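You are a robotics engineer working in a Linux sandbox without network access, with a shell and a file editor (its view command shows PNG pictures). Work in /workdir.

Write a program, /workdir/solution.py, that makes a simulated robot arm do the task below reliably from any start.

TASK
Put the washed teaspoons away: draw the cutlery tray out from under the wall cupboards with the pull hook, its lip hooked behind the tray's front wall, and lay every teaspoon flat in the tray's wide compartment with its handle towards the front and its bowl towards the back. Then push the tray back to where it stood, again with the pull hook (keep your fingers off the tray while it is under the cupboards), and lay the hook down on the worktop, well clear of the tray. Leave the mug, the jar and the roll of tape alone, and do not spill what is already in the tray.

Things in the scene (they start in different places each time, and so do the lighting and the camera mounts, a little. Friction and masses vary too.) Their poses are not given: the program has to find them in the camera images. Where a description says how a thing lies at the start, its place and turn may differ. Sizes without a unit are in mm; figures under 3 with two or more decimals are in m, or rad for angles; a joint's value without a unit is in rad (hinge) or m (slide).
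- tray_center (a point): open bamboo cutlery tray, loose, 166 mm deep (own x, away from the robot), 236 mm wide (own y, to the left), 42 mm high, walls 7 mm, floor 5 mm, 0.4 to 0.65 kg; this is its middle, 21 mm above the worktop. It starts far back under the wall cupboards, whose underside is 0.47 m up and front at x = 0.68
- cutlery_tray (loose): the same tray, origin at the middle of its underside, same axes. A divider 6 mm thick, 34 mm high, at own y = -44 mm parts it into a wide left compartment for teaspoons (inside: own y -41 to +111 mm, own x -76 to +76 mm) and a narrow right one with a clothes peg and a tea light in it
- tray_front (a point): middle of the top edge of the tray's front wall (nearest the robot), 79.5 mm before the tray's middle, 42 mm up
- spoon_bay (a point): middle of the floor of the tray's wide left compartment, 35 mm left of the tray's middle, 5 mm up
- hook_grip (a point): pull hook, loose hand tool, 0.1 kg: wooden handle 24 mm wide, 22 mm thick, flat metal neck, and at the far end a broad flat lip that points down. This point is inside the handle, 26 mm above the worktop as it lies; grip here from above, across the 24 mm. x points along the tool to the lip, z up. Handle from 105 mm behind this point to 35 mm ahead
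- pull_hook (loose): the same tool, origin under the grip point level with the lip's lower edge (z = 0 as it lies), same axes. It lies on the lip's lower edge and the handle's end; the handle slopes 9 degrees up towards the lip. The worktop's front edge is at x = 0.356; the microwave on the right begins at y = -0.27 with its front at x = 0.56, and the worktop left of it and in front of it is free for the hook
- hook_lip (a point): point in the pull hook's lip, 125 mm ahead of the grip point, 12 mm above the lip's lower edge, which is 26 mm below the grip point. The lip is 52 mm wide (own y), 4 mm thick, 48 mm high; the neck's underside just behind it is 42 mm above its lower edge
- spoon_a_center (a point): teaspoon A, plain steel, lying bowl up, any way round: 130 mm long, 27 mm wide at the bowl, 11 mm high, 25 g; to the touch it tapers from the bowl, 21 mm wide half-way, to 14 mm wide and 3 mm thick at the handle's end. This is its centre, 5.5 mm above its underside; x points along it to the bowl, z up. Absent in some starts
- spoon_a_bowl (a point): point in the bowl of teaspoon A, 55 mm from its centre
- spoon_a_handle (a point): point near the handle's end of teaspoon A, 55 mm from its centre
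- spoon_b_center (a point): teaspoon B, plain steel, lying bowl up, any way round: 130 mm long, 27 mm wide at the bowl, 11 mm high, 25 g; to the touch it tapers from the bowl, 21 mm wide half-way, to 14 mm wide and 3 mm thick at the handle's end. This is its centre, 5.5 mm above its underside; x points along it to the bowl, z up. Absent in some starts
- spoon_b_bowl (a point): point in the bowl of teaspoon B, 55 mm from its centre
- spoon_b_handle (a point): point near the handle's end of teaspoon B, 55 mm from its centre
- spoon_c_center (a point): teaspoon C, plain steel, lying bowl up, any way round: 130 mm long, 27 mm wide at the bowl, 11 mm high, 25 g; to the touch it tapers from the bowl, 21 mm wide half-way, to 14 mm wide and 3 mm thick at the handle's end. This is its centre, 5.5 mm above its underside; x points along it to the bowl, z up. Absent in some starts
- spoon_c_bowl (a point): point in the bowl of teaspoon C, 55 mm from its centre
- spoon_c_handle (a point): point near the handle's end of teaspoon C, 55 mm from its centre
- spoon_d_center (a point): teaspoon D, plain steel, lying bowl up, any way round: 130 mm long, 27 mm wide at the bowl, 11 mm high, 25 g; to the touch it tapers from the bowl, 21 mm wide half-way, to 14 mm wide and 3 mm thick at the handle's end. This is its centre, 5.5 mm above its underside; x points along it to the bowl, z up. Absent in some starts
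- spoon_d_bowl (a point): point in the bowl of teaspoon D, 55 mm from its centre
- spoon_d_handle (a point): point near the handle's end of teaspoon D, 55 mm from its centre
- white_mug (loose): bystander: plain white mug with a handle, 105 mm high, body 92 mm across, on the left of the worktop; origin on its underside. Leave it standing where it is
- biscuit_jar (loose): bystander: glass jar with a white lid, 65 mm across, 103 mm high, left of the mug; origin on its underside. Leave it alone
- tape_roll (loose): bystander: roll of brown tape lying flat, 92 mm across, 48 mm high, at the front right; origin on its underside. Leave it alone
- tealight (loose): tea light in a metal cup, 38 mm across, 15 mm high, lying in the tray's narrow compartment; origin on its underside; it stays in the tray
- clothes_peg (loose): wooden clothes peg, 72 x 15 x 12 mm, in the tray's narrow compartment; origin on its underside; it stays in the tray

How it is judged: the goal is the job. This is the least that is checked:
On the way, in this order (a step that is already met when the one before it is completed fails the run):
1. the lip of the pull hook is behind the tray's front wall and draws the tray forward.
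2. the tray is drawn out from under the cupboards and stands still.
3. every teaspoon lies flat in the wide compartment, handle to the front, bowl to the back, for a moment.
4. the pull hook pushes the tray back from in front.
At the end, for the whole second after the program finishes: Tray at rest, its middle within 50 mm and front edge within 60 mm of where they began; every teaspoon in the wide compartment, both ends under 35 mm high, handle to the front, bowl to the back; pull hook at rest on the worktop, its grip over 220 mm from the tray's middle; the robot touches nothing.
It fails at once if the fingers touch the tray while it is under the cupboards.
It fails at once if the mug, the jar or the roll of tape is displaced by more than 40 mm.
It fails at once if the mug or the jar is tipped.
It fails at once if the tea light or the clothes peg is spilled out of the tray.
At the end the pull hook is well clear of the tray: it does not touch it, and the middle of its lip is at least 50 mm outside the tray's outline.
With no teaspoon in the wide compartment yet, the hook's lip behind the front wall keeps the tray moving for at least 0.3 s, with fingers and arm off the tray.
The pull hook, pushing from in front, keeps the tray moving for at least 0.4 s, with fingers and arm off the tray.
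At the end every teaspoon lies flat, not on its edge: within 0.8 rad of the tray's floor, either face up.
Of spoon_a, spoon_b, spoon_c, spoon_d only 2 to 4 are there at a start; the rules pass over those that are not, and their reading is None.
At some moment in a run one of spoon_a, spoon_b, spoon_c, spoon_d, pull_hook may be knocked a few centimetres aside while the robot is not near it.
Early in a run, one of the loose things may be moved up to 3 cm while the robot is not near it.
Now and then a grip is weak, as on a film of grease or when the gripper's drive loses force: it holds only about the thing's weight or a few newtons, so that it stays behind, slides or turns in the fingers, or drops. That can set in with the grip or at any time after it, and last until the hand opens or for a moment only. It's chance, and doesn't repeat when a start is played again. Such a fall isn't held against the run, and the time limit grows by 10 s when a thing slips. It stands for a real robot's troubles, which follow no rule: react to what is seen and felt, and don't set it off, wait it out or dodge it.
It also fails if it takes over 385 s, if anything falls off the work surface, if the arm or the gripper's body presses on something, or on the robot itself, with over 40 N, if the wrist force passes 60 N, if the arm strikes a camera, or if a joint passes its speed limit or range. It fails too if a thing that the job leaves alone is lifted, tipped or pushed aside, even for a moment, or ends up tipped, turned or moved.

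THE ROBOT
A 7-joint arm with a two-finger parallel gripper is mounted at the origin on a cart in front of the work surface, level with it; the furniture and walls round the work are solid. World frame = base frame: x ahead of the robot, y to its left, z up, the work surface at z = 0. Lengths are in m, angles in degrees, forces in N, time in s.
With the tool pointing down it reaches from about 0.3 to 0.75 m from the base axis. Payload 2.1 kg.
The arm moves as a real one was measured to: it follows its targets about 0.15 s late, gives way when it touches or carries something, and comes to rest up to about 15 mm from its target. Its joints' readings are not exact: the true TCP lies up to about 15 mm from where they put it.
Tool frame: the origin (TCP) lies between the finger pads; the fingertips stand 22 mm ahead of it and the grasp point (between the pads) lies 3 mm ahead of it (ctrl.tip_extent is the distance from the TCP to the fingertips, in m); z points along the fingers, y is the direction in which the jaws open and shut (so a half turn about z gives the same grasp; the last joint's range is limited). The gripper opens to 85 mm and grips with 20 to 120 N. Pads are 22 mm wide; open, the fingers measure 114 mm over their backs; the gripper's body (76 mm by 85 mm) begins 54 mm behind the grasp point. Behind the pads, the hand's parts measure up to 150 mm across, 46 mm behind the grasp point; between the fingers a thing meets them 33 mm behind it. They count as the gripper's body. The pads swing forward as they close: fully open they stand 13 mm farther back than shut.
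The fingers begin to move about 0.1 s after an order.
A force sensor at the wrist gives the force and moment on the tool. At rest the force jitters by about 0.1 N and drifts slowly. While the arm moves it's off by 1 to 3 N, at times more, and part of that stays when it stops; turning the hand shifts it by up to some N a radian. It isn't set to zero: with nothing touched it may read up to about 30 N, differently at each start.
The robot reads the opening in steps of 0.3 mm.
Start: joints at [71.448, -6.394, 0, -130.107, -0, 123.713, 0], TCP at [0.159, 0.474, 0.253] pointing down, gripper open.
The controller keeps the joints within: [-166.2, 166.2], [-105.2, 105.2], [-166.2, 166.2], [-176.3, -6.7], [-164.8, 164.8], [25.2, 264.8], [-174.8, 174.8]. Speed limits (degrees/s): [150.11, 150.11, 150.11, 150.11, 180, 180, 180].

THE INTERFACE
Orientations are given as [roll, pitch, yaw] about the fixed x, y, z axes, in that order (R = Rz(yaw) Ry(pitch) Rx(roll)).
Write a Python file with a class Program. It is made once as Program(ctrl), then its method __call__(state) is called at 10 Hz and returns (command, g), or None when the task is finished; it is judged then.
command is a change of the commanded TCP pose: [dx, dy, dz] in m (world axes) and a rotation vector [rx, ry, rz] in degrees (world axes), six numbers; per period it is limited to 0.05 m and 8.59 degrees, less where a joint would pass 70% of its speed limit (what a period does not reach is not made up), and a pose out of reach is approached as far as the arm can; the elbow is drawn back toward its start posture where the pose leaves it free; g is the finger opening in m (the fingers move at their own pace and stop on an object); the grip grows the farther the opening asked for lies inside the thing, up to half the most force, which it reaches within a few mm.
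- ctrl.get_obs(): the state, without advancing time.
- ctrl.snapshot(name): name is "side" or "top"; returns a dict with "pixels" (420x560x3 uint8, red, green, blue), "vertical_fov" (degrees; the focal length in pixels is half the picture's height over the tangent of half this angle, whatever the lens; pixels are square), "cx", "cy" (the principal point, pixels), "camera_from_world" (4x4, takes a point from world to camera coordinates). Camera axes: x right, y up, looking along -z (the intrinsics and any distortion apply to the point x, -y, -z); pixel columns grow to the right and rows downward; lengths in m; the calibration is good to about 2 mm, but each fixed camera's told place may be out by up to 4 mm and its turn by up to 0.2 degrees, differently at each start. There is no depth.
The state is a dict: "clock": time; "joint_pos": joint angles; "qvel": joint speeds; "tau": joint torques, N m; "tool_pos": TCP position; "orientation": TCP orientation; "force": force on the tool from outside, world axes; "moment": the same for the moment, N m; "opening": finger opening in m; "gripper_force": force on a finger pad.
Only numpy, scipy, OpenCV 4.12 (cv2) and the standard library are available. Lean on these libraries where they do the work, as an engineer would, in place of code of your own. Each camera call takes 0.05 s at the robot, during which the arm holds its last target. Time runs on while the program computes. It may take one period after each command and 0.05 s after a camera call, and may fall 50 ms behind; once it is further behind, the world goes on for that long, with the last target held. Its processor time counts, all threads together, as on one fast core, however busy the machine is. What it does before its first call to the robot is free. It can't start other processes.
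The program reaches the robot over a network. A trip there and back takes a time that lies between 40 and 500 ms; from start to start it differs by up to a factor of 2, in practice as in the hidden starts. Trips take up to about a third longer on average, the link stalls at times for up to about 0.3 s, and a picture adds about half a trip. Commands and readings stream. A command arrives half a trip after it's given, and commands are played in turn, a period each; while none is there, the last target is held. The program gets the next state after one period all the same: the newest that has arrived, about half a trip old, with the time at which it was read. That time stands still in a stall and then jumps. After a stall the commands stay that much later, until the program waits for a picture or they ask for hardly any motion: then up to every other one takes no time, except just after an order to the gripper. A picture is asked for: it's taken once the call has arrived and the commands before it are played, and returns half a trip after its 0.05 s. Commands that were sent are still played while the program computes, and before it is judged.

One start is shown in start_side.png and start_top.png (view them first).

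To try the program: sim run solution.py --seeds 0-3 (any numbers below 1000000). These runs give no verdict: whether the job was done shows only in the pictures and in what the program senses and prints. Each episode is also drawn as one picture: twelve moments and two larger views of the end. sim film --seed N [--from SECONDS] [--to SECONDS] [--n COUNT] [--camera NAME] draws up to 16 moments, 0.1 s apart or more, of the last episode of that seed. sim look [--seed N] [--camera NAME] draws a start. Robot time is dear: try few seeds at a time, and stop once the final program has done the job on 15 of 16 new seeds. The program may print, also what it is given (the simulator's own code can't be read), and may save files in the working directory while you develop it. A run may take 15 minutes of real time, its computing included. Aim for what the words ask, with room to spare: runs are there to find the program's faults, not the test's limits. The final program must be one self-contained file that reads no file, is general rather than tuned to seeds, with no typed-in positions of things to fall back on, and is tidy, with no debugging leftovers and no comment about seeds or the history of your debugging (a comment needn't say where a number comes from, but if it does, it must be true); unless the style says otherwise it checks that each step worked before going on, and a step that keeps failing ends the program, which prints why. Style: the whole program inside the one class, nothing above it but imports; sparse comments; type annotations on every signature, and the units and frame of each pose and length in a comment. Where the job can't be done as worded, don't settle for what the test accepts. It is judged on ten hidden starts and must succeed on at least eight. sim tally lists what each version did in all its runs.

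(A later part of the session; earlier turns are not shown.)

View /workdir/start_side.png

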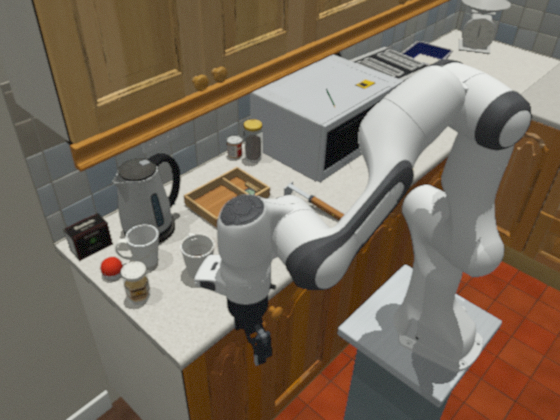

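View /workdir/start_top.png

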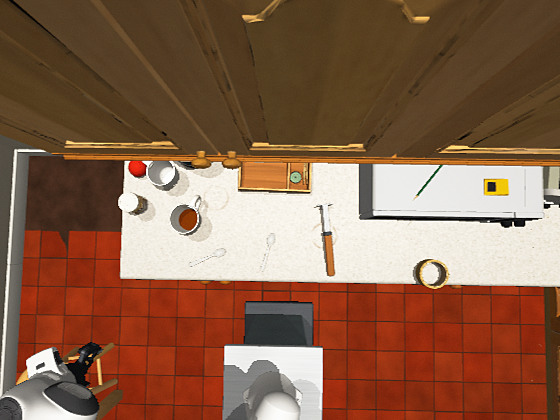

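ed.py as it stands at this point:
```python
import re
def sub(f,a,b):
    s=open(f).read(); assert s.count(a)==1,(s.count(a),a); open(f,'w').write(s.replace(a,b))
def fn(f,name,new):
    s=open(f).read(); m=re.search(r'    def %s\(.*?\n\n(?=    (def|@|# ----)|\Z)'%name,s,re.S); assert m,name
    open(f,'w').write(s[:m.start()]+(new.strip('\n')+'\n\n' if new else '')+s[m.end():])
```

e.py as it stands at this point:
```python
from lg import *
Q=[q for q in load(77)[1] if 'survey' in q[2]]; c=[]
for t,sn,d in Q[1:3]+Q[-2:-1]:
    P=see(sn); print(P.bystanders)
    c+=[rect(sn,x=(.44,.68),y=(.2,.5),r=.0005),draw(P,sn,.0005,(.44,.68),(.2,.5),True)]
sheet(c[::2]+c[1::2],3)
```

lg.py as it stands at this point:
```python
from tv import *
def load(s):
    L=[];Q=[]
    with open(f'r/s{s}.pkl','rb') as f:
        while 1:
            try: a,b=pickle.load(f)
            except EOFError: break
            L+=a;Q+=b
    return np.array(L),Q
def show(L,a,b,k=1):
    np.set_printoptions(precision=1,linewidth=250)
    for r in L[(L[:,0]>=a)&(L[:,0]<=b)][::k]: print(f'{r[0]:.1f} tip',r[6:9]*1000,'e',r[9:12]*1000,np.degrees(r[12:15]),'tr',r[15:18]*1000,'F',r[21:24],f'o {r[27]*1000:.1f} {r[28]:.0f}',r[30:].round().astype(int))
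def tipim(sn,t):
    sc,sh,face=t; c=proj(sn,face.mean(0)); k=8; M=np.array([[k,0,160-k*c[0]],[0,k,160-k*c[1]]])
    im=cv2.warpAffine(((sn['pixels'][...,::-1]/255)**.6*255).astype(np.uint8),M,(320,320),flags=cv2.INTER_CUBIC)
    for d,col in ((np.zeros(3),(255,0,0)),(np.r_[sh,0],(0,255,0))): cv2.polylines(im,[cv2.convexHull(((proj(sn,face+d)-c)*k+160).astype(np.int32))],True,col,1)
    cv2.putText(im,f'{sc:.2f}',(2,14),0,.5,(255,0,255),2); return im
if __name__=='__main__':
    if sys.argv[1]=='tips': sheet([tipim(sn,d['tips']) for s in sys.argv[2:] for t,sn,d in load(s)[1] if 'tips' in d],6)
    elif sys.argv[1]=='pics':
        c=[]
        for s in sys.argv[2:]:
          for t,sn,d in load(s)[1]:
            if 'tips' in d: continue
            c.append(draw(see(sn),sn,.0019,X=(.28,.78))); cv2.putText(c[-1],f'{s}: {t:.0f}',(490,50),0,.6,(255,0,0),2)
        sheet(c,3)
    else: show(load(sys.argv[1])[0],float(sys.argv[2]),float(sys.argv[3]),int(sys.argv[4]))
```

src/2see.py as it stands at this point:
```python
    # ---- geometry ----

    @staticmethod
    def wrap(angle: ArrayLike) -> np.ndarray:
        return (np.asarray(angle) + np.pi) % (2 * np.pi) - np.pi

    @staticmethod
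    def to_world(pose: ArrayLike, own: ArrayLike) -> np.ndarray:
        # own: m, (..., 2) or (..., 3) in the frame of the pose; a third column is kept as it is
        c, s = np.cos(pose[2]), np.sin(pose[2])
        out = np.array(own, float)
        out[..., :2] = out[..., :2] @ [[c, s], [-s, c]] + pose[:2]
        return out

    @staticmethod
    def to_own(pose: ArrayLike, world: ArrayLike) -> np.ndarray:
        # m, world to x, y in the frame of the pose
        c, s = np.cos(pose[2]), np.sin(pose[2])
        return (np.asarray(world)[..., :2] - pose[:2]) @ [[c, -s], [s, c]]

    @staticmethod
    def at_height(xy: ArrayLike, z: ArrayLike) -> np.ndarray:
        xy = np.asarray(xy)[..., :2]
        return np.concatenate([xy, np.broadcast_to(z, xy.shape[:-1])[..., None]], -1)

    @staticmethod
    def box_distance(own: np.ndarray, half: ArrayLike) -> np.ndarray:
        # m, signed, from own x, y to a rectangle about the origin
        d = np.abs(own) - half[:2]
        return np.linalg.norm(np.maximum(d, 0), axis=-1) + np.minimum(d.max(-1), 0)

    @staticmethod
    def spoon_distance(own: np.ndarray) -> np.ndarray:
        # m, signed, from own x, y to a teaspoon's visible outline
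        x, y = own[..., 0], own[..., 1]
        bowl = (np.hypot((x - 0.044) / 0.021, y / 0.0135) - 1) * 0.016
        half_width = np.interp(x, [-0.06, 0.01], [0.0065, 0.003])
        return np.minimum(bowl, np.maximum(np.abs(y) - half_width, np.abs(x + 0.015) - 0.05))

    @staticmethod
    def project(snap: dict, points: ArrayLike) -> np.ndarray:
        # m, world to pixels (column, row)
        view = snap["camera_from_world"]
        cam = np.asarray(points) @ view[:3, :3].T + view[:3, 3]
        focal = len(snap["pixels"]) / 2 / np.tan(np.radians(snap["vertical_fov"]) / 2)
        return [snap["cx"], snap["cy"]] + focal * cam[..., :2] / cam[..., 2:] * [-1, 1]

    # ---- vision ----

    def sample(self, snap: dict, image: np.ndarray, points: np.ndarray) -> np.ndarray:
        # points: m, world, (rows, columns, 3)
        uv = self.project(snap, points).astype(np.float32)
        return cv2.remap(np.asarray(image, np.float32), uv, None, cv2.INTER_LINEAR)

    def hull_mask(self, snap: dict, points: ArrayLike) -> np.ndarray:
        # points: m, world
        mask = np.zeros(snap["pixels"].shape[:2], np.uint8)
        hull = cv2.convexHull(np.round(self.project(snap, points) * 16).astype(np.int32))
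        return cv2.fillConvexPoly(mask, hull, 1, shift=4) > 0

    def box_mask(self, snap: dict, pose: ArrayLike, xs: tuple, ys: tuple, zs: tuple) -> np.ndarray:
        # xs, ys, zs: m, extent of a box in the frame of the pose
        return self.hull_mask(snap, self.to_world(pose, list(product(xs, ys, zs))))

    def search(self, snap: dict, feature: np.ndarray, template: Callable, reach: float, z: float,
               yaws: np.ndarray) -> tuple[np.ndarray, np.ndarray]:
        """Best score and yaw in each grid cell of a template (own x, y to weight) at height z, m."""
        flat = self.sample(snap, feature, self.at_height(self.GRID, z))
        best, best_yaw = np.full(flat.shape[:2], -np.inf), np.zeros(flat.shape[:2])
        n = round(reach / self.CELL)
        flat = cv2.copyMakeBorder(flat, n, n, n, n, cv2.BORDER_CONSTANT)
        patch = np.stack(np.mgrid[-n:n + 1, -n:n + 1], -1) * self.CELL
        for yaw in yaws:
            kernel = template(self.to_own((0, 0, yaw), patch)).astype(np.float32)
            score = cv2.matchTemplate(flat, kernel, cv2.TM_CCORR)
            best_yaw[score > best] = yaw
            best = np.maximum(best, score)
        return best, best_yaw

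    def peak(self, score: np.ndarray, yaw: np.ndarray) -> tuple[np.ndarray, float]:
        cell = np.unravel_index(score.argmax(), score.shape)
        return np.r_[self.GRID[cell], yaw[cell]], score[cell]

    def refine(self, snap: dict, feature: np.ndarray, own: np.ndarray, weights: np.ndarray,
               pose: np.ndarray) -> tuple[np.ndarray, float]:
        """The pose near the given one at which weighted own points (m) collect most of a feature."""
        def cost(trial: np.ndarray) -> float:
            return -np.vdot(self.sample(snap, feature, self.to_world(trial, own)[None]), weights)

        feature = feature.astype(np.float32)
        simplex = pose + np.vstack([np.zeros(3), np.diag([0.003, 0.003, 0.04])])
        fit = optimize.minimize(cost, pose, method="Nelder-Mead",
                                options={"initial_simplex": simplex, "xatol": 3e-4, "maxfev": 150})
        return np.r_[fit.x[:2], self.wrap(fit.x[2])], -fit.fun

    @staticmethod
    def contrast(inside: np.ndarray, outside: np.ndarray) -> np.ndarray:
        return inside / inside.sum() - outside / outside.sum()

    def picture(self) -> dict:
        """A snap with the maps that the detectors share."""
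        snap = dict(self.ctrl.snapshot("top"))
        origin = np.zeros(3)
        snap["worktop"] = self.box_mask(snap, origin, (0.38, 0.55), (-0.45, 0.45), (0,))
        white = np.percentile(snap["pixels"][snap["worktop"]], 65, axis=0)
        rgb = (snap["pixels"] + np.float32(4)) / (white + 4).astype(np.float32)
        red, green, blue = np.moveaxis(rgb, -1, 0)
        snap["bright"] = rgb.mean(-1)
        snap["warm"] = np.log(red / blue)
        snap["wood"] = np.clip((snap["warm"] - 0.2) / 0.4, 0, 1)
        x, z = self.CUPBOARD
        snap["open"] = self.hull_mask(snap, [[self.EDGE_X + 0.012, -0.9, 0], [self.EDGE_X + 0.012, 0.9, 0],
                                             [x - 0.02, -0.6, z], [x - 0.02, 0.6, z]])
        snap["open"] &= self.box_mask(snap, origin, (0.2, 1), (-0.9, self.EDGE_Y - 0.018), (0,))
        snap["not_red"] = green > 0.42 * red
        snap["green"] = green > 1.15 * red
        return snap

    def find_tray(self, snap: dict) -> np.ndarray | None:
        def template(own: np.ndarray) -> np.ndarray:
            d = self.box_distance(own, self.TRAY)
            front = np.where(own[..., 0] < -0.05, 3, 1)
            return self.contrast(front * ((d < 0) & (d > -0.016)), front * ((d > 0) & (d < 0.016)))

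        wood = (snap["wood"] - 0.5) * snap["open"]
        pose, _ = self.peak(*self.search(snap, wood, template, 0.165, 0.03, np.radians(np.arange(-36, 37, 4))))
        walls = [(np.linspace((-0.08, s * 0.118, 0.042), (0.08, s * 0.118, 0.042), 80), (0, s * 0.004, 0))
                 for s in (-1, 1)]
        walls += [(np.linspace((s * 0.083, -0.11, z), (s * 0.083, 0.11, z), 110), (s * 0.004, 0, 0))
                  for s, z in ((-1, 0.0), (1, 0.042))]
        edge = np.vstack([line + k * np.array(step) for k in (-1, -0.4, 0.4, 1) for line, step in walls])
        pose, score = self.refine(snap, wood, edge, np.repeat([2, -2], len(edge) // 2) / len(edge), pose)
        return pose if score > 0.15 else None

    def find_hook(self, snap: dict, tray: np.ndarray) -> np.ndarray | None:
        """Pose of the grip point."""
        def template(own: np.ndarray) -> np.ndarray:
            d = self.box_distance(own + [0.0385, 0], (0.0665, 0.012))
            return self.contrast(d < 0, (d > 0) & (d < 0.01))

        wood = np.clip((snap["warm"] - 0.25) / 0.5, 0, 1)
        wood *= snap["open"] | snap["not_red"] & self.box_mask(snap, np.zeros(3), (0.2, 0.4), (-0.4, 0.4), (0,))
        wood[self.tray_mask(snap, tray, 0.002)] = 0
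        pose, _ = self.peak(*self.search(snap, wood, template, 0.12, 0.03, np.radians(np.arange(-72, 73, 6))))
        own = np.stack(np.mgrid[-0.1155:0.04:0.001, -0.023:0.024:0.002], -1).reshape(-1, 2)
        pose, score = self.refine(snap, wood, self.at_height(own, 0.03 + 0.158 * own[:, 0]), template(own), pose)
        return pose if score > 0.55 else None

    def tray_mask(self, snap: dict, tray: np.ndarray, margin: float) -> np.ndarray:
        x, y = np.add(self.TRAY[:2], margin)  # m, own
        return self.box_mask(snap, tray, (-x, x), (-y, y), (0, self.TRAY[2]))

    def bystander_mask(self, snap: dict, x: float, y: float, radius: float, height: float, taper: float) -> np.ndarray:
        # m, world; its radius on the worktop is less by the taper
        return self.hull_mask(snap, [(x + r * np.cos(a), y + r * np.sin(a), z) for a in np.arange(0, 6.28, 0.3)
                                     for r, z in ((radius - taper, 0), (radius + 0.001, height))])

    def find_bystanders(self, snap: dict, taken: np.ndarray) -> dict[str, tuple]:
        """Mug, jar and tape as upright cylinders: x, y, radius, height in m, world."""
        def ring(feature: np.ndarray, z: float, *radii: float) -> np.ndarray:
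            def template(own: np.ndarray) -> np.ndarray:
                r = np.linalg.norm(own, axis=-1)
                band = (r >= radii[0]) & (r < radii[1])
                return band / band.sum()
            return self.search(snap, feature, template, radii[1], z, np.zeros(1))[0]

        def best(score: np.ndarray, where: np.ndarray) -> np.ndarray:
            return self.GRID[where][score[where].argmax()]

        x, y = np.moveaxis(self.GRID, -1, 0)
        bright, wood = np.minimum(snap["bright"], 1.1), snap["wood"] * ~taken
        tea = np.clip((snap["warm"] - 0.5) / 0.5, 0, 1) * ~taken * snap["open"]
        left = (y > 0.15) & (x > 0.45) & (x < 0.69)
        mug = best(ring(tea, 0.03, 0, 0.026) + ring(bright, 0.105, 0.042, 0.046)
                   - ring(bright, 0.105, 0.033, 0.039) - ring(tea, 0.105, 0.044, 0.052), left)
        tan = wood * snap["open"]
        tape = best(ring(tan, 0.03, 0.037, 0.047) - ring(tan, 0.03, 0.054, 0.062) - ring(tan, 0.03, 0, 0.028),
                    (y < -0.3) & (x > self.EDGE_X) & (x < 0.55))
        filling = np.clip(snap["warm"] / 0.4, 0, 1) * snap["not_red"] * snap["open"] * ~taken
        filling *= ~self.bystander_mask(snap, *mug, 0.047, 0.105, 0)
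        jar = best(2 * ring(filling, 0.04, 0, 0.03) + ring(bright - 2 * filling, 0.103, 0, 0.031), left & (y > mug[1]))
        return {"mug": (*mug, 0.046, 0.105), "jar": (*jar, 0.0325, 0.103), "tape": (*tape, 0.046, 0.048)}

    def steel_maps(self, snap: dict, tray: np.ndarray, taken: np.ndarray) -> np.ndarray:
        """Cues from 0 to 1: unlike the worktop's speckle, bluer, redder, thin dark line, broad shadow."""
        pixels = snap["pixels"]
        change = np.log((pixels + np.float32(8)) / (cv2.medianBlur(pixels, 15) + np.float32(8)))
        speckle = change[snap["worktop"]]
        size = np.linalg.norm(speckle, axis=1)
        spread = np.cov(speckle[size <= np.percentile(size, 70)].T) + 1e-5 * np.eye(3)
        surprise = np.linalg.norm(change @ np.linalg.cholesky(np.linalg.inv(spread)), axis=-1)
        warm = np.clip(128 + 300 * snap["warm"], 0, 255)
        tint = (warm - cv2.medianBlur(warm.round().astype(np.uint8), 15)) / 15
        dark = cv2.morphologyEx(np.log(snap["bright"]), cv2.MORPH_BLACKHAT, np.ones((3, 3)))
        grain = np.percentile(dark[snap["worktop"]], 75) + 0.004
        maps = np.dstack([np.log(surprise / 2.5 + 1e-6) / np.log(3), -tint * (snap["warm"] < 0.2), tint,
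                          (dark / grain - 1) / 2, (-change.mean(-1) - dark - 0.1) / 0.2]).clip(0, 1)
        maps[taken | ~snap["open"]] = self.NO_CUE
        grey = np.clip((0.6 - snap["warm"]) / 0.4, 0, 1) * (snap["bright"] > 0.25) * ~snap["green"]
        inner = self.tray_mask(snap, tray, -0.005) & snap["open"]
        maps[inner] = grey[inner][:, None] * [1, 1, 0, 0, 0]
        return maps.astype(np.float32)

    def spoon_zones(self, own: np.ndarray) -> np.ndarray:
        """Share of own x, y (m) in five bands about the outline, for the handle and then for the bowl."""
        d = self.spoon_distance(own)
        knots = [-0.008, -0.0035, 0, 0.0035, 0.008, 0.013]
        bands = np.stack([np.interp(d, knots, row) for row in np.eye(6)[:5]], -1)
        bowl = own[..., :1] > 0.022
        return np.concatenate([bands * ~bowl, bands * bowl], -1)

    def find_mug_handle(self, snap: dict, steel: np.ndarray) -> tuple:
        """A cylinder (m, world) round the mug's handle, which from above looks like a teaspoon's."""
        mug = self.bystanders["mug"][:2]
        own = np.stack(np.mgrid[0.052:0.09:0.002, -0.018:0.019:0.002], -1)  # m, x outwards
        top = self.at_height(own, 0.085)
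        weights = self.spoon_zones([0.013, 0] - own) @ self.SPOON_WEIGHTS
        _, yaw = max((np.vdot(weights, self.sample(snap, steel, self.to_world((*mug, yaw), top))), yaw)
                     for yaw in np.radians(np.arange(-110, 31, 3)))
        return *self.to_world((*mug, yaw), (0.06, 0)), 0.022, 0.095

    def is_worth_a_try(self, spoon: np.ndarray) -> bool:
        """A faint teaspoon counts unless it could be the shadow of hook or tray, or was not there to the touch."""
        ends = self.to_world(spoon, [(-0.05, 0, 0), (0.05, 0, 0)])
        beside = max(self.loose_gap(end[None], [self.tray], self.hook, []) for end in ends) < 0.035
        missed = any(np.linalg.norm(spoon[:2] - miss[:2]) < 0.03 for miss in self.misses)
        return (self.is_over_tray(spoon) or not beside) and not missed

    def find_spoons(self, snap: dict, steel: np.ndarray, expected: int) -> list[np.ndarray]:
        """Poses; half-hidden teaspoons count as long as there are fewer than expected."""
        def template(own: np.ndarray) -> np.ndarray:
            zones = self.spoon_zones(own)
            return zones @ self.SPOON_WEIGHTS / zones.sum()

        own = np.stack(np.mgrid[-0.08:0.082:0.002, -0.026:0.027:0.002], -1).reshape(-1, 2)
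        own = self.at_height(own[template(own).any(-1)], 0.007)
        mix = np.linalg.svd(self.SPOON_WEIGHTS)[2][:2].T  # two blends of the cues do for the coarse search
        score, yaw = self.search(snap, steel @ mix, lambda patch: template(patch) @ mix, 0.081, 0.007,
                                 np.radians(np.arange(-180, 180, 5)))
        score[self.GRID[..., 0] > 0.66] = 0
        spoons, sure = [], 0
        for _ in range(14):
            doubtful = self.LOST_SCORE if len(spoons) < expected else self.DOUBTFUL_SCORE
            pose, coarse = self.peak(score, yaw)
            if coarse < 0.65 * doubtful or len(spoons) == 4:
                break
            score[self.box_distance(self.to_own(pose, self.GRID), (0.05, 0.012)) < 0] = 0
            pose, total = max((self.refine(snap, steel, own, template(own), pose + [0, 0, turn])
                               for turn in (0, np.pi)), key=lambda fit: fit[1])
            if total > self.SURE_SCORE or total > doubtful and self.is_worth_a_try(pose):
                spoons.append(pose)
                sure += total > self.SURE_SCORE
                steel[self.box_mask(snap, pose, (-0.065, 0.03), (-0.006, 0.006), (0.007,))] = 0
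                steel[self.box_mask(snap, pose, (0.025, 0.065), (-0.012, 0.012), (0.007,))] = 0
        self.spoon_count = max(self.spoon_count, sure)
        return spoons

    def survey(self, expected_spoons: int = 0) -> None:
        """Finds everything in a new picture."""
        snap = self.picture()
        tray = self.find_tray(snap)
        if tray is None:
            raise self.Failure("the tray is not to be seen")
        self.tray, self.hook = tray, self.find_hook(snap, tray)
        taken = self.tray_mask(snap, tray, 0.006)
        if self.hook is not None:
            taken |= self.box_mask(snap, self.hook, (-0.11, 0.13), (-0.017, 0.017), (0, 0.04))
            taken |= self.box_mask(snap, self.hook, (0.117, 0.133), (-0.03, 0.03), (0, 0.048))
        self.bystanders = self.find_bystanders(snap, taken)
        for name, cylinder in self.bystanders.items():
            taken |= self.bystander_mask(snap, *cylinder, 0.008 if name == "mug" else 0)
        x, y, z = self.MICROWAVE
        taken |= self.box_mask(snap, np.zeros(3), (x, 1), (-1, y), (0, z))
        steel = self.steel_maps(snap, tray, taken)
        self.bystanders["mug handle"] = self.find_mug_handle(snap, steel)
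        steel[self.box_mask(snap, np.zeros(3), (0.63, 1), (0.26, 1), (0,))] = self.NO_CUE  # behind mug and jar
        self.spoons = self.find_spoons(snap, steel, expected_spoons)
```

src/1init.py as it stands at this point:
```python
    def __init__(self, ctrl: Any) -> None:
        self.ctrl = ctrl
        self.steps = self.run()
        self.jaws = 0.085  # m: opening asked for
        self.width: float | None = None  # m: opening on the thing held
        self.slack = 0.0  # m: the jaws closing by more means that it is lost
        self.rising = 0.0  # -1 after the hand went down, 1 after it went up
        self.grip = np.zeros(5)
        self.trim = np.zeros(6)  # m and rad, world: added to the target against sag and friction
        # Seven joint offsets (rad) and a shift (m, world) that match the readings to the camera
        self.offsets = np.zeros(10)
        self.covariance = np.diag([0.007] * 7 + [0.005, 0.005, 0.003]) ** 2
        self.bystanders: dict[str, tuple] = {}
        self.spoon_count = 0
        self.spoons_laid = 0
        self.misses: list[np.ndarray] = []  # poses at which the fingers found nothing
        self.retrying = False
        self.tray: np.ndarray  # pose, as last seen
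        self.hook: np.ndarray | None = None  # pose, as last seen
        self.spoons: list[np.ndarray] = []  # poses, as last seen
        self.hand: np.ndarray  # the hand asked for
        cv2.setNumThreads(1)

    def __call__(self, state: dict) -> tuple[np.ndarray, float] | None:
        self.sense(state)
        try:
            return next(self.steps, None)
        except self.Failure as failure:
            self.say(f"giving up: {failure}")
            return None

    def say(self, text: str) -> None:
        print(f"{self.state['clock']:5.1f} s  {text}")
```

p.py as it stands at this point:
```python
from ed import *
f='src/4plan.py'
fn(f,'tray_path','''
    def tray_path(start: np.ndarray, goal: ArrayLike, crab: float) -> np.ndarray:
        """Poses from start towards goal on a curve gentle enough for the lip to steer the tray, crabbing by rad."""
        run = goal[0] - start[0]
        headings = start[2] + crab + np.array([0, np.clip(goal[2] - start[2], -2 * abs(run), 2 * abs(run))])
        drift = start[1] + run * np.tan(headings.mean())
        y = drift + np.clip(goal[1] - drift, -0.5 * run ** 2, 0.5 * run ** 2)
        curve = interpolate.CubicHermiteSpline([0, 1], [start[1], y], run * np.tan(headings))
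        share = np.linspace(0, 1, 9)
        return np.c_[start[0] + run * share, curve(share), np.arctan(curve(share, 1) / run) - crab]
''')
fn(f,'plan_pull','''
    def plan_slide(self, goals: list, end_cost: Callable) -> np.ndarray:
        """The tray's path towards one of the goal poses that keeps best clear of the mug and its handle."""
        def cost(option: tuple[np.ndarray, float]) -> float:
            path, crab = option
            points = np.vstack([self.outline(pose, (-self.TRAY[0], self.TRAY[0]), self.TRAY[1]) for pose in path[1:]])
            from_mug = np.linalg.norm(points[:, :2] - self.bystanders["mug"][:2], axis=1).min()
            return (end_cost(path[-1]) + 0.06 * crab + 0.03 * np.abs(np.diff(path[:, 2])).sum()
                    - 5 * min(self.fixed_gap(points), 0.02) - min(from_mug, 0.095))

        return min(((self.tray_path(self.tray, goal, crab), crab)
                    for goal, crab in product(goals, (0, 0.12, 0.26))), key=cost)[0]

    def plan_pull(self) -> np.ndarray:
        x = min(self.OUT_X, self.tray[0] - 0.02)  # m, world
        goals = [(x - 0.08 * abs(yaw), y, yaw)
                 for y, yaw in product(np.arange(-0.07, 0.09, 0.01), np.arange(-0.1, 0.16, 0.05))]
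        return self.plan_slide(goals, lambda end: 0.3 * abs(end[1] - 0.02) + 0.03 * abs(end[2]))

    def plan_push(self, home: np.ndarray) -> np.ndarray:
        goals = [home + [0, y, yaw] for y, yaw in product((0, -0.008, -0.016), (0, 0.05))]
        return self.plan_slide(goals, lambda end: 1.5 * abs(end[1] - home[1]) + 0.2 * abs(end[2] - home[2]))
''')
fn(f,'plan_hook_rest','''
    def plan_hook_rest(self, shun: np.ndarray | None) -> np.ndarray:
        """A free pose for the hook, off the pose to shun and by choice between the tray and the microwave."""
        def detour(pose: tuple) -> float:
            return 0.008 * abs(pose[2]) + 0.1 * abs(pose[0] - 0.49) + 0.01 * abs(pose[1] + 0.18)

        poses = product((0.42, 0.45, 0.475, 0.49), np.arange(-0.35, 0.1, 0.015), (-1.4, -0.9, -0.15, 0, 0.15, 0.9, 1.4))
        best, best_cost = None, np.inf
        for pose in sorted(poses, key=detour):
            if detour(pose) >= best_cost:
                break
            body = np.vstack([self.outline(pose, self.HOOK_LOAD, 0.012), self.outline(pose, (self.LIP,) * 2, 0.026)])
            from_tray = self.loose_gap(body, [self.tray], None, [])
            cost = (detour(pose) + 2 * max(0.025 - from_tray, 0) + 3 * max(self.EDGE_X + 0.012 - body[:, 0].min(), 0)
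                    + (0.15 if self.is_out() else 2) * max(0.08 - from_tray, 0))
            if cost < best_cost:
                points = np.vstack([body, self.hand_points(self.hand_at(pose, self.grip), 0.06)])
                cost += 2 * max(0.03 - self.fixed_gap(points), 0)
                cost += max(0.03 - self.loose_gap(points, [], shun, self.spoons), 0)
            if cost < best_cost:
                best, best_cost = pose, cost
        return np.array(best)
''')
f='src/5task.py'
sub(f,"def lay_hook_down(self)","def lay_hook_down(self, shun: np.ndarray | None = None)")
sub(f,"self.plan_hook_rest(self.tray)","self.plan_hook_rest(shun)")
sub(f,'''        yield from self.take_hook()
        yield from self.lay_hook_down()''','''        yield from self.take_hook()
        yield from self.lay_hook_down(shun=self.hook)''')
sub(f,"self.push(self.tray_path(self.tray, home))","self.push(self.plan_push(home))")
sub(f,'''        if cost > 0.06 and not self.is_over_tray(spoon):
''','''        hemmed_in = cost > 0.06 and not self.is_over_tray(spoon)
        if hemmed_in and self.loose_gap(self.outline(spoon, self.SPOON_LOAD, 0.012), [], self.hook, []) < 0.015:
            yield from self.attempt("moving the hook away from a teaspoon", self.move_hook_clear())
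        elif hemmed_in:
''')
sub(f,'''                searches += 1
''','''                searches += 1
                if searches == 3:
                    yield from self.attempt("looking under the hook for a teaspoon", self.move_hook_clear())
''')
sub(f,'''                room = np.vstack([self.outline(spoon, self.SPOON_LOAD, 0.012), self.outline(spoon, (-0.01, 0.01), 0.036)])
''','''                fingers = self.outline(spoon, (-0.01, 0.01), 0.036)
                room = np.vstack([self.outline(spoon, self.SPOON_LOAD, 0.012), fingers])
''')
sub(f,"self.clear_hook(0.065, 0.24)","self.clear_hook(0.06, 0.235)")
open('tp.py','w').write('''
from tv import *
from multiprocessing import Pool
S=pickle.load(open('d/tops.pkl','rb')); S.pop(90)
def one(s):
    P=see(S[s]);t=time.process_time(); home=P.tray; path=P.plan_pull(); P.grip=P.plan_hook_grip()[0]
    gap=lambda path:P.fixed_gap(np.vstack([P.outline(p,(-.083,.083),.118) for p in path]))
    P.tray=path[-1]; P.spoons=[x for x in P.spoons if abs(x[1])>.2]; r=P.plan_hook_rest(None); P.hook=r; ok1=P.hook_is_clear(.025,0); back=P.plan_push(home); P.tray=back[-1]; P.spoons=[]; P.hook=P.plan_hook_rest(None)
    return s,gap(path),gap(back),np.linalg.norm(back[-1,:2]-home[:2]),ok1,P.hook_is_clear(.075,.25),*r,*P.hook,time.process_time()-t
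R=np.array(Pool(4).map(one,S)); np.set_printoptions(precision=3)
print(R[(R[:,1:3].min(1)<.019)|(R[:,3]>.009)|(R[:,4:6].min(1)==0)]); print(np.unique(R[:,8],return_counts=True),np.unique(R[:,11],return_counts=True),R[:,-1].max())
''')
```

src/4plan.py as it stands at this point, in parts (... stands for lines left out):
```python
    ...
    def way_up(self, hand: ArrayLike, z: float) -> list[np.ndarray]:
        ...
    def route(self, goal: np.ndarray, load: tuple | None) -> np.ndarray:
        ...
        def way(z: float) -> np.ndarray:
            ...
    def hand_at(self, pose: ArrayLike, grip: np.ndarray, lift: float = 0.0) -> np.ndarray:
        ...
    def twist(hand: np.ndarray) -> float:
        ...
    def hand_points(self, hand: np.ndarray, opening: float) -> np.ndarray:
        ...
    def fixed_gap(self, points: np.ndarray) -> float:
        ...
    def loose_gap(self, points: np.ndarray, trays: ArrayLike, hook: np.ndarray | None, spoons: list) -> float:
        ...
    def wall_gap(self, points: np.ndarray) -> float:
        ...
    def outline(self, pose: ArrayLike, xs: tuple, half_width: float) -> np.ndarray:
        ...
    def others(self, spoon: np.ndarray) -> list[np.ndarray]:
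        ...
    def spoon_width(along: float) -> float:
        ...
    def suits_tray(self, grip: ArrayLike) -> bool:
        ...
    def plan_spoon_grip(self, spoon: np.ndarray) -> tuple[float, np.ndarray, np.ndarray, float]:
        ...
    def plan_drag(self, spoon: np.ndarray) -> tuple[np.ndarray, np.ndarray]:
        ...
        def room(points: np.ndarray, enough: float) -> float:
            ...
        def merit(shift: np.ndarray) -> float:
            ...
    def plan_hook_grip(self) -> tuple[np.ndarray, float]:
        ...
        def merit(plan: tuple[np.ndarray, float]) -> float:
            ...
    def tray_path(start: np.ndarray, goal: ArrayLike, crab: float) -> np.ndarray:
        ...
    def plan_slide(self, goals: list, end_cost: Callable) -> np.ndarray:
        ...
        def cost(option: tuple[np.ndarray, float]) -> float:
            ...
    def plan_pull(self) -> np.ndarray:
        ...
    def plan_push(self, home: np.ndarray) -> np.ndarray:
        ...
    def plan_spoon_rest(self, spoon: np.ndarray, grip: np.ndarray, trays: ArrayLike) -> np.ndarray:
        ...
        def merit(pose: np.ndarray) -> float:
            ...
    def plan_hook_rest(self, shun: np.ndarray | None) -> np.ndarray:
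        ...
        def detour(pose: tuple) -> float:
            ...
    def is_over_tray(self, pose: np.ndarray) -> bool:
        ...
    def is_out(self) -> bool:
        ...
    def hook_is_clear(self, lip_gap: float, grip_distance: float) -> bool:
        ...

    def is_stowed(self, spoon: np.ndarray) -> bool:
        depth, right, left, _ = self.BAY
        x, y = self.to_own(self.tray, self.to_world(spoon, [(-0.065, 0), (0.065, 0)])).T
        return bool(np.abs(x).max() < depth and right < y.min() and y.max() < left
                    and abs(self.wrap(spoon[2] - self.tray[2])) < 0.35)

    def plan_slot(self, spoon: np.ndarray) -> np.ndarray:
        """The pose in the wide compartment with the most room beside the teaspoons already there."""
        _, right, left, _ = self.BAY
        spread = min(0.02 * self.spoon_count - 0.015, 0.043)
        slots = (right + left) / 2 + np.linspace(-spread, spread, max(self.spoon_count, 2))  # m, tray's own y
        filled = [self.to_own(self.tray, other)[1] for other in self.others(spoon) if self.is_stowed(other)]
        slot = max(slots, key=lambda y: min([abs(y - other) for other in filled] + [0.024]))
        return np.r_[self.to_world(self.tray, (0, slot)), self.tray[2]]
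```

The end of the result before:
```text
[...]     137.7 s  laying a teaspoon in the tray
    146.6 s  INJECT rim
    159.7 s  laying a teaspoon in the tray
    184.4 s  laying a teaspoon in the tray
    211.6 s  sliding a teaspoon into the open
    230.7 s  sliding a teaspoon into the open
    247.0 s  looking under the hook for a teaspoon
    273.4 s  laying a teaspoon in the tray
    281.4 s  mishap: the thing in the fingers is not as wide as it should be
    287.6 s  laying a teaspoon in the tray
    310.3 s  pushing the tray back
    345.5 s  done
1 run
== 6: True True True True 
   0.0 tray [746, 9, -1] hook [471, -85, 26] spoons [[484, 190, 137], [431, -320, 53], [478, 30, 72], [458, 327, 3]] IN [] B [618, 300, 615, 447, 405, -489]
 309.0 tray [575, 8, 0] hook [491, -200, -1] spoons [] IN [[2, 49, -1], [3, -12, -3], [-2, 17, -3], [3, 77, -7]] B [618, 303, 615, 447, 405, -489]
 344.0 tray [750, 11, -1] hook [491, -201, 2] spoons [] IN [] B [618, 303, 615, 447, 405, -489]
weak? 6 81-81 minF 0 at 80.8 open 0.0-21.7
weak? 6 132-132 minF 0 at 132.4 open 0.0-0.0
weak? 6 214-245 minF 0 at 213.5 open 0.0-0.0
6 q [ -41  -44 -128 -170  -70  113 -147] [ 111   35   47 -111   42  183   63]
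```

```bash
cd /workdir; awk '$1>74' r/s22.txt | cut -c1-190; cat > tr.py <<'E'
from lg import *
c=[]
for s in sys.argv[1:]:
  for t,sn,d in load(s)[1]:
    if 'survey' in d and t>90: c.append(rect(sn,x=(.36,.7),y=(-.25,.15),r=.001)[:335,:395].copy()); cv2.putText(c[-1],f'{s}: {t:.0f}',(5,20),0,.6,(255,0,0),2)
sheet(c,4)
E
python3 tr.py 22; python3 lg.py 6 205 250 25
```

View /workdir/m.png

```text
  74.8 tray [572, -59, 0] hook [418, -188, -79] spoons [[441, 336, 148], [486, 397, -46], [460, 203, 72], [483, -349, -173]] IN [] B [591, 273, 624, 441, 399, -480]
  76.2 ## laying a teaspoon in the tray
  83.2 touch miss [-0.8] corr [-7.3  5.3 -2.8]
  84.8 jaws 18.3 F 59 tip [436.1 337.2   0.8] err [0.3 0.1 4.8] [-0.1 -0.  -0.1] f [ 0.5 -0.1  0.7]
  86.3 slot [ 0. -8.] grip [4.8 0.  0.8 0.  0. ]
  97.0 jaws 26.1 F 0 tip [575.7 -67.2  11.8] err [ 0.9 -0.1 -2.7] [ 0.   0.1 -0. ] f [-0.2 -0.   0.6]
 100.6 tray [572, -59, 0] hook [418, -189, -79] spoons [[460, 202, 72], [486, 397, -47], [583, -68, -1], [483, -349, -173]] IN [] B [591, 273, 624, 441, 399, -480]
 102.1 ## laying a teaspoon in the tray
 108.4 touch miss [-0.5] corr [-5.4  5.4 -3. ]
 109.9 jaws 18.6 F 59 tip [464.9 207.4   0.4] err [0.8 0.8 4.8] [ 0.1  0.2 -0.3] f [ 0.3 -0.3  0.2]
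 111.4 slot [ 0. -8.] grip [6.1 0.  0.4 0.  0. ]
 121.0 jaws 27.8 F 0 tip [578.4 -67.3  16.7] err [-0.6  0.3  0. ] [0.  0.1 0. ] f [ 0.2 -0.1  0.2]
 124.7 tray [572, -59, 0] hook [418, -189, -79] spoons [[486, 397, -47], [483, -349, -173]] IN [[1, -26, -3], [11, -7, 4]] B [591, 273, 627, 441, 399, -480]
 126.2 ## laying a teaspoon in the tray
 132.6 touch miss [-0.8] corr [-8.4  6.3 -3.3]
 134.2 jaws 19.7 F 59 tip [490.5 395.    0.7] err [0.3 0.6 4.8] [-0.   0.   0.1] f [0.  0.6 2. ]
 135.7 slot [-0.  20.7] grip [4.9 0.  0.7 0.  0. ]
 146.0 jaws 28.8 F 0 tip [576.1 -38.5  11.5] err [ 0.3  0.1 -2.4] [0.1 0.  0.2] f [0.3 0.2 0.7]
 149.5 tray [572, -59, 0] hook [418, -188, -79] spoons [[483, -349, -173], [579, -71, -169]] IN [[-7, 20, 0]] B [591, 273, 624, 441, 399, -480]
 151.0 ## laying a teaspoon in the tray
 159.4 touch miss [-0.9] corr [ 2.6  5.9 -3.8]
 160.9 jaws 16.6 F 59 tip [ 499.1 -347.7    0.7] err [-0.5 -1.   4.3] [-0.3  0.3  0.4] f [-0.6 -0.2  2.7]
 162.4 slot [ 0. -8.] grip [-16.6   0.    0.7   0.    0. ]
 171.7 jaws 25.8 F 0 tip [556.4 -67.6  16.2] err [-0.  -0.4  0. ] [-0.   0.2  0. ] f [0.1 0.1 0.2]
 175.3 tray [572, -59, 0] hook [418, -188, -79] spoons [[582, -67, -175]] IN [[-6, 21, 2], [3, -31, 3]] B [591, 273, 624, 441, 399, -480]
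 176.9 ## moving a teaspoon on the worktop
 186.7 jaws 0.0 F 0 tip [610.7 -65.2  20.3] err [-3.  -1.5  1.5] [-0.2  0.3 -0.1] f [-0.1 -0.1 -0.3]
 186.7 ## mishap: the fingers closed on nothing
 188.0 jaws 13.9 F 0 tip [610.8 -64.5  20.3] err [-3.8  0.   0.2] [-0.2  0.5  0.1] f [-0.1  0.1 -0.1]
 191.3 tray [573, -60, -1] hook [418, -189, -79] spoons [] IN [[-8, 26, 14]] B [591, 273, 624, 441, 399, -480]
 192.8 ## pushing the tray back
 199.4 touch miss [1.2] corr [ 0.1  4.9 -3.2]
 201.3 jaws 23.4 F 59 tip [ 419.5 -189.9    5.2] err [-1.1 -0.  12.6] [-0.2  0.2  1.3] f [ 0.  -0.3  0.2]
 221.7 jaws 53.2 F 0 tip [493.2  42.    6.4] err [ 0.1 -1.1  0. ] [0.2 0.2 0.1] f [-0.2  0.2  0.9]
 225.1 tray [734, -60, 2] hook [489, 37, 50] spoons [] IN [] B [591, 273, 624, 441, 399, -480]
 226.5 ## done
205.0 tip [580.7  60.9  64.8] e [-4.7 -0.7 19.9] [-0.2  0.4 -0. ] tr [-1.9 -1.  -0.6] F [0.2 0.2 0.4] o 27.8 0 [   7   21   -1 -120    1  142    5]
208.9 tip [300.7 114.4 149.2] e [ -0.7 -46.    0.8] [ 0.7  0.1 -1.3] tr [-0.1 -0.1 -0. ] F [0.  0.  0.1] o 27.8 0 [  15  -31    6 -166    4  135   17]
213.6 tip [344.7 -54.8 150.7] e [83.1 88.4 -9. ] [ 1.8 -4.3 15.3] tr [-0. -0. -0.] F [-0.4 -0.4  0.7] o 0.0 0 [   2  -30  -13 -165   -9  140  -12]
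216.1 tip [607.1 249.8  68. ] e [ 0.7  0.1 -8. ] [ 0.1 -0.4  0.4] tr [ 0.5  0.3 -0. ] F [ 0.7  0.  -0.9] o 0.0 0 [  16   26    4 -118   27  157  -62]
218.6 tip [607.4 249.5  19.9] e [ 0.4  0.4 -9.4] [ 0.1  0.3 -0.9] tr [ 0.9 -1.7 -0. ] F [-0.2  0.4  0.3] o 0.0 0 [  10   32   11 -117   25  163  -64]
221.1 tip [613.2 235.6   3.5] e [ -6.3 -13.6  -3.7] [-0.2 -0.1  0.9] tr [ 1.4 -0.9 -0. ] F [-0.1  1.2  1.1] o -0.0 1 [   5   35   14 -117   22  165  -62]
223.6 tip [616.2 200.4   3.1] e [-10.6 -20.5   8.6] [-1.5 -0.3  2. ] tr [ 1.4 -0.9 -0. ] F [-0.4  7.8  6.8] o -0.0 4 [  -3   35   18 -118   21  165  -65]
226.1 tip [525.4 169.3 129.4] e [-137.2  -31.9   14.9] [ -5.1   7.2 -26.9] tr [ 0.2 -0.1 -0. ] F [ 0.6 -0.8  1.1] o 0.0 0 [   3    5   13 -137   15  154  -41]
232.2 tip [300.7 116.6 149. ] e [42.2 31.8 -2.6] [ 0.7 -3.5 -1.3] tr [ 0.1 -0.  -0. ] F [0.1 0.  0.2] o 0.0 0 [   9  -32   14 -166    9  134   13]
234.8 tip [544.8 279.7  67.9] e [ -3.3   0.3 -14.4] [ 0.6  0.4 -0.8] tr [-1.5 -0.  -0. ] F [-0.5  0.1  0. ] o 0.0 0 [  21   20    5 -128  -39  163   61]
237.2 tip [540.2 279.8  17.1] e [ 1.3  0.1 -8.1] [-0.3 -0.1  0.7] tr [-1.9  0.3 -0. ] F [ 0. -0. -0.] o 0.0 0 [  35   27   -9 -128  -33  171   61]
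239.8 tip [537.1 277.7   2.6] e [-21.9 -12.1  -1.4] [-0.4  1.  -0.4] tr [-0.1  0.6 -0. ] F [3.1 2.  3.1] o -0.0 2 [  44   29  -17 -130  -25  176   55]
242.2 tip [498.4 257.1   2.3] e [-18.4 -10.7  17.6] [-0.9  1.6 -0.6] tr [-0.1  0.6 -0. ] F [4.7 2.8 4.8] o -0.0 2 [  54   27  -27 -139  -18  183   50]
244.7 tip [402.8 183.8 133.5] e [-100.7  -62.2   16.3] [ 1.5 10.4  1. ] tr [-0.   0.1 -0. ] F [ 1.1 -1.1  0.1] o 0.0 0 [  53  -12  -29 -154  -24  150   45]
248.9 tip [398.9   3.6 135.3] e [ 20.2 -18.2 -51.2] [ 1.6 -0.3 16.1] tr [-0.  0. -0.] F [-0.5  0.4  1.5] o 60.0 0 [  47  -27  -56 -158  -22  144  -53]
```

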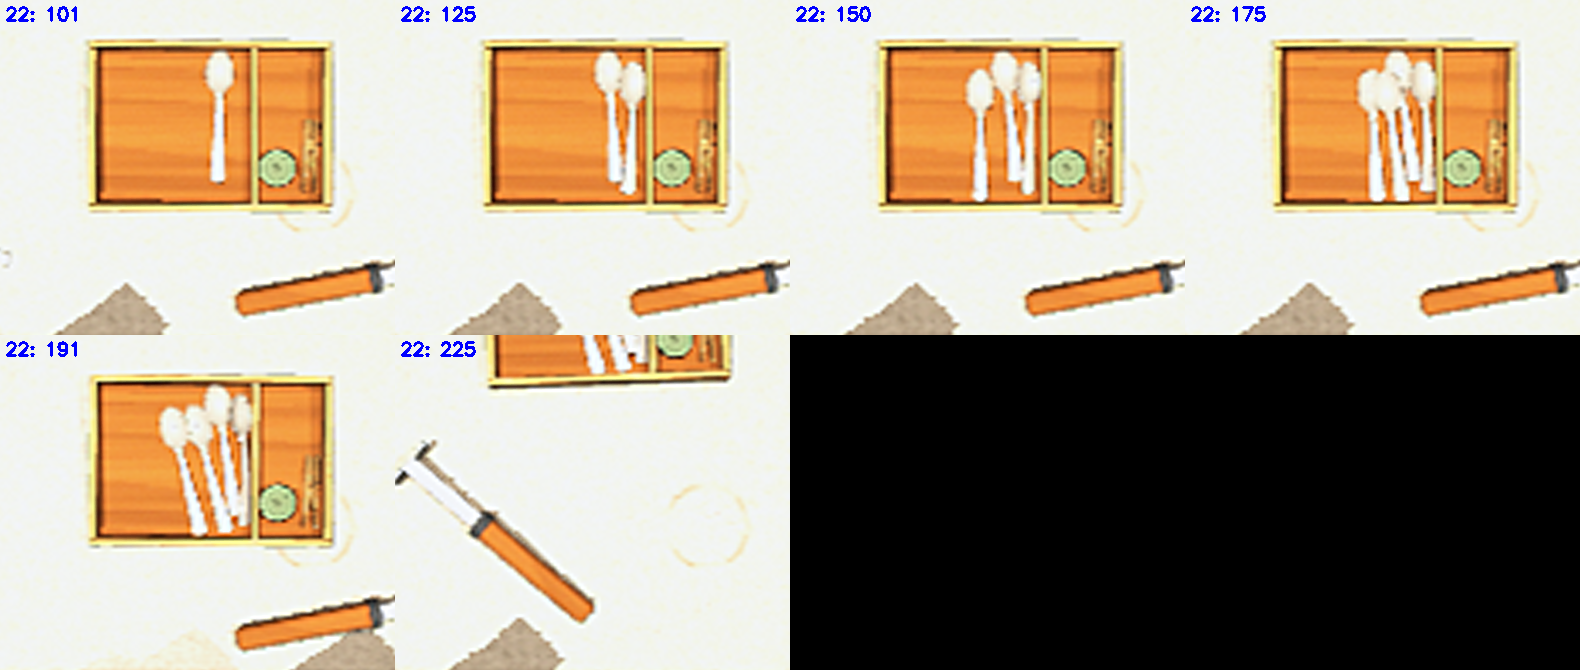

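```bash
cd /workdir; cat > p.py <<'E'
from ed import *
f='src/2see.py'
sub(f,'''        grey = np.clip((0.6 - snap["warm"]) / 0.4, 0, 1) * (snap["bright"] > 0.25) * ~snap["green"]
''','')
sub(f,"grey[inner][:, None]",'snap["grey"][inner][:, None]')
sub(f,'''        snap["green"] = green > 1.15 * red
''','''        snap["grey"] = (1 - snap["wood"]) * (snap["bright"] > 0.25) * (green < 1.15 * red)
''')
sub(f,'''            pose, total = max((self.refine(snap, steel, own, template(own), pose + [0, 0, turn])
                               for turn in (0, np.pi)), key=lambda fit: fit[1])
            if total > self.SURE_SCORE or total > doubtful and self.is_worth_a_try(pose):
''','''            # Neighbours in the tray spoil the score: there it is enough that the shape is filled with steel.
            in_tray = self.is_over_tray(pose)
            pose, total = max((self.refine(snap, steel, own, template(own), pose + [0, 0, turn])
                               for turn in (0, np.pi)), key=lambda fit: fit[1] + 0.1 * in_tray * np.cos(fit[0][2]))
            filled = in_tray and self.sample(snap, steel[..., 1], self.to_world(pose, face)[None]).mean() > 0.7
            if (total > (self.LOST_SCORE if filled else self.SURE_SCORE)
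                    or total > doubtful and self.is_worth_a_try(pose)):
''')
sub(f,"        mix = np.linalg.svd","        face = own[self.spoon_distance(own) < -0.001]\n        mix = np.linalg.svd")
sub(f,"(0.05, 0.012)) < 0] = 0","(0.05, 0.009)) < 0] = 0")
sub(f,'''        self.spoons = self.find_spoons(snap, steel, expected_spoons)
''','''        self.spoons = self.find_spoons(snap, steel, expected_spoons)
        self.snap = snap
''')
sub('src/1init.py',"        self.hand: np.ndarray ","        self.snap: dict  # of the last survey\n        self.hand: np.ndarray ")
f='src/4plan.py'
fn(f,'plan_slot','''
    def plan_slot(self, spoon: np.ndarray) -> np.ndarray:
        """The rightmost pose in the wide compartment where the least other steel is seen."""
        def crowding(y: float) -> float:
            strip = np.stack(np.mgrid[-0.066:0.067:0.003, y - 0.012:y + 0.0121:0.003], -1)  # m, tray's own
            strip = self.to_world(self.tray, self.at_height(strip, 0.01))
            other = self.spoon_distance(self.to_own(spoon, strip)) > 0.003
            return max((self.sample(self.snap, self.snap["grey"], strip) * other).mean(), 0.06)

        _, right, left, _ = self.BAY
        count = max(self.spoon_count, len(self.spoons), 2)
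        spread = min(0.02 * count - 0.015, 0.043)
        slot = min((right + left) / 2 + np.linspace(-spread, spread, count), key=crowding)  # m, tray's own y
        return np.r_[self.to_world(self.tray, (0.001, slot)), self.tray[2]]
''')
sub(f,"np.abs(x).max() < depth and","-depth < x.min() and x.max() < depth + 0.003 and")
E
python3 p.py; cat > e.py <<'E'
from lg import *
from multiprocessing import Pool
import glob
def one(s):
    o=[];c=[]
    for t,sn,d in [q for q in load(s)[1] if 'survey' in q[2]]:
        P=see(sn)
        if not P.is_out(): continue
        st=sum(P.is_stowed(p) for p in P.spoons); bad=[p for p in P.spoons if P.is_over_tray(p) and not P.is_stowed(p)]
        o.append(f'{st}/{len(P.spoons)}'+'!'*len(bad))
        if bad or (s=='22' and t>120) or (s in('13','28','3') and st==1):
            im=draw(P,sn,.0009,(.45,.7),(P.tray[1]-.14,P.tray[1]+.14))[:275,:305].copy(); cv2.putText(im,f'{s}:{t:.0f} {o[-1]} '+str([round(P.to_own(P.tray,p)[0]*1000) for p in P.spoons if P.is_over_tray(p)]),(3,14),0,.45,(255,0,0),1); c.append(im)
    return s,o,c
R=Pool(4).map(one,[f[3:-4] for f in glob.glob('r/s*.pkl')])
for s,o,c in R: print(s,*o)
sheet([i for r in R for i in r[2]],6)
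L,_=load(22); print(L[(L[:,0]>84)&(L[:,0]<96)][::5,27]*1000)
E
OMP_NUM_THREADS=1 python3 e.py
```

View /workdir/m.png

```text
23 0/2 1/2 2/2
14 0/2 1/2 2/2
6 0/4 0/3 1/3 2/3 3/3 3/3 3/3 3/3 3/3 3/4 3/4 3/4 4/4
15 0/2 1/2 2/2
7 0/4 0/4 1/4 2/4 3/4 4/4
12 0/3 1/3 2/3 3/3
36 0/4 1/4 2/4 3/4 4/4
22 0/4 1/4 2/4 3/4 4/4 4/4
77 0/4 1/4 2/4 3/4 3/4 3/4 4/4
13 0/2 1/2 2/2 2/2
20 0/2 1/2 2/2
42 0/2 1/2 2/2
3 0/3 0/3! 0/3!! 2/3! 1/3!! 1/3!! 3/3
1 0/4 1/4 2/4 3/4 4/4
106 0/3 1/3 2/3 3/3
19 0/4 0/4 1/4 2/4 3/4 4/4
33 0/4 1/4 2/4 3/4 4/4
0 0/2 1/2 2/2
29 0/2 1/2 2/2
4 0/4 1/4 2/4 3/4 4/4
114 0/2 1/2 2/2 2/2
98 0/2 1/2 2/2
28 0/4 0/4! 0/4!! 1/4!! 3/4! 3/4! 4/4 4/4 4/4
16 0/4 1/4 2/4 3/4 4/4
[50.85 31.53 18.31 18.31 16.95 16.95 16.95 16.95 16.95 16.95 16.95 16.95 16.95 16.95 16.95 16.95 16.95 16.95 16.95 16.95 16.95 16.95 16.95 16.95]
```

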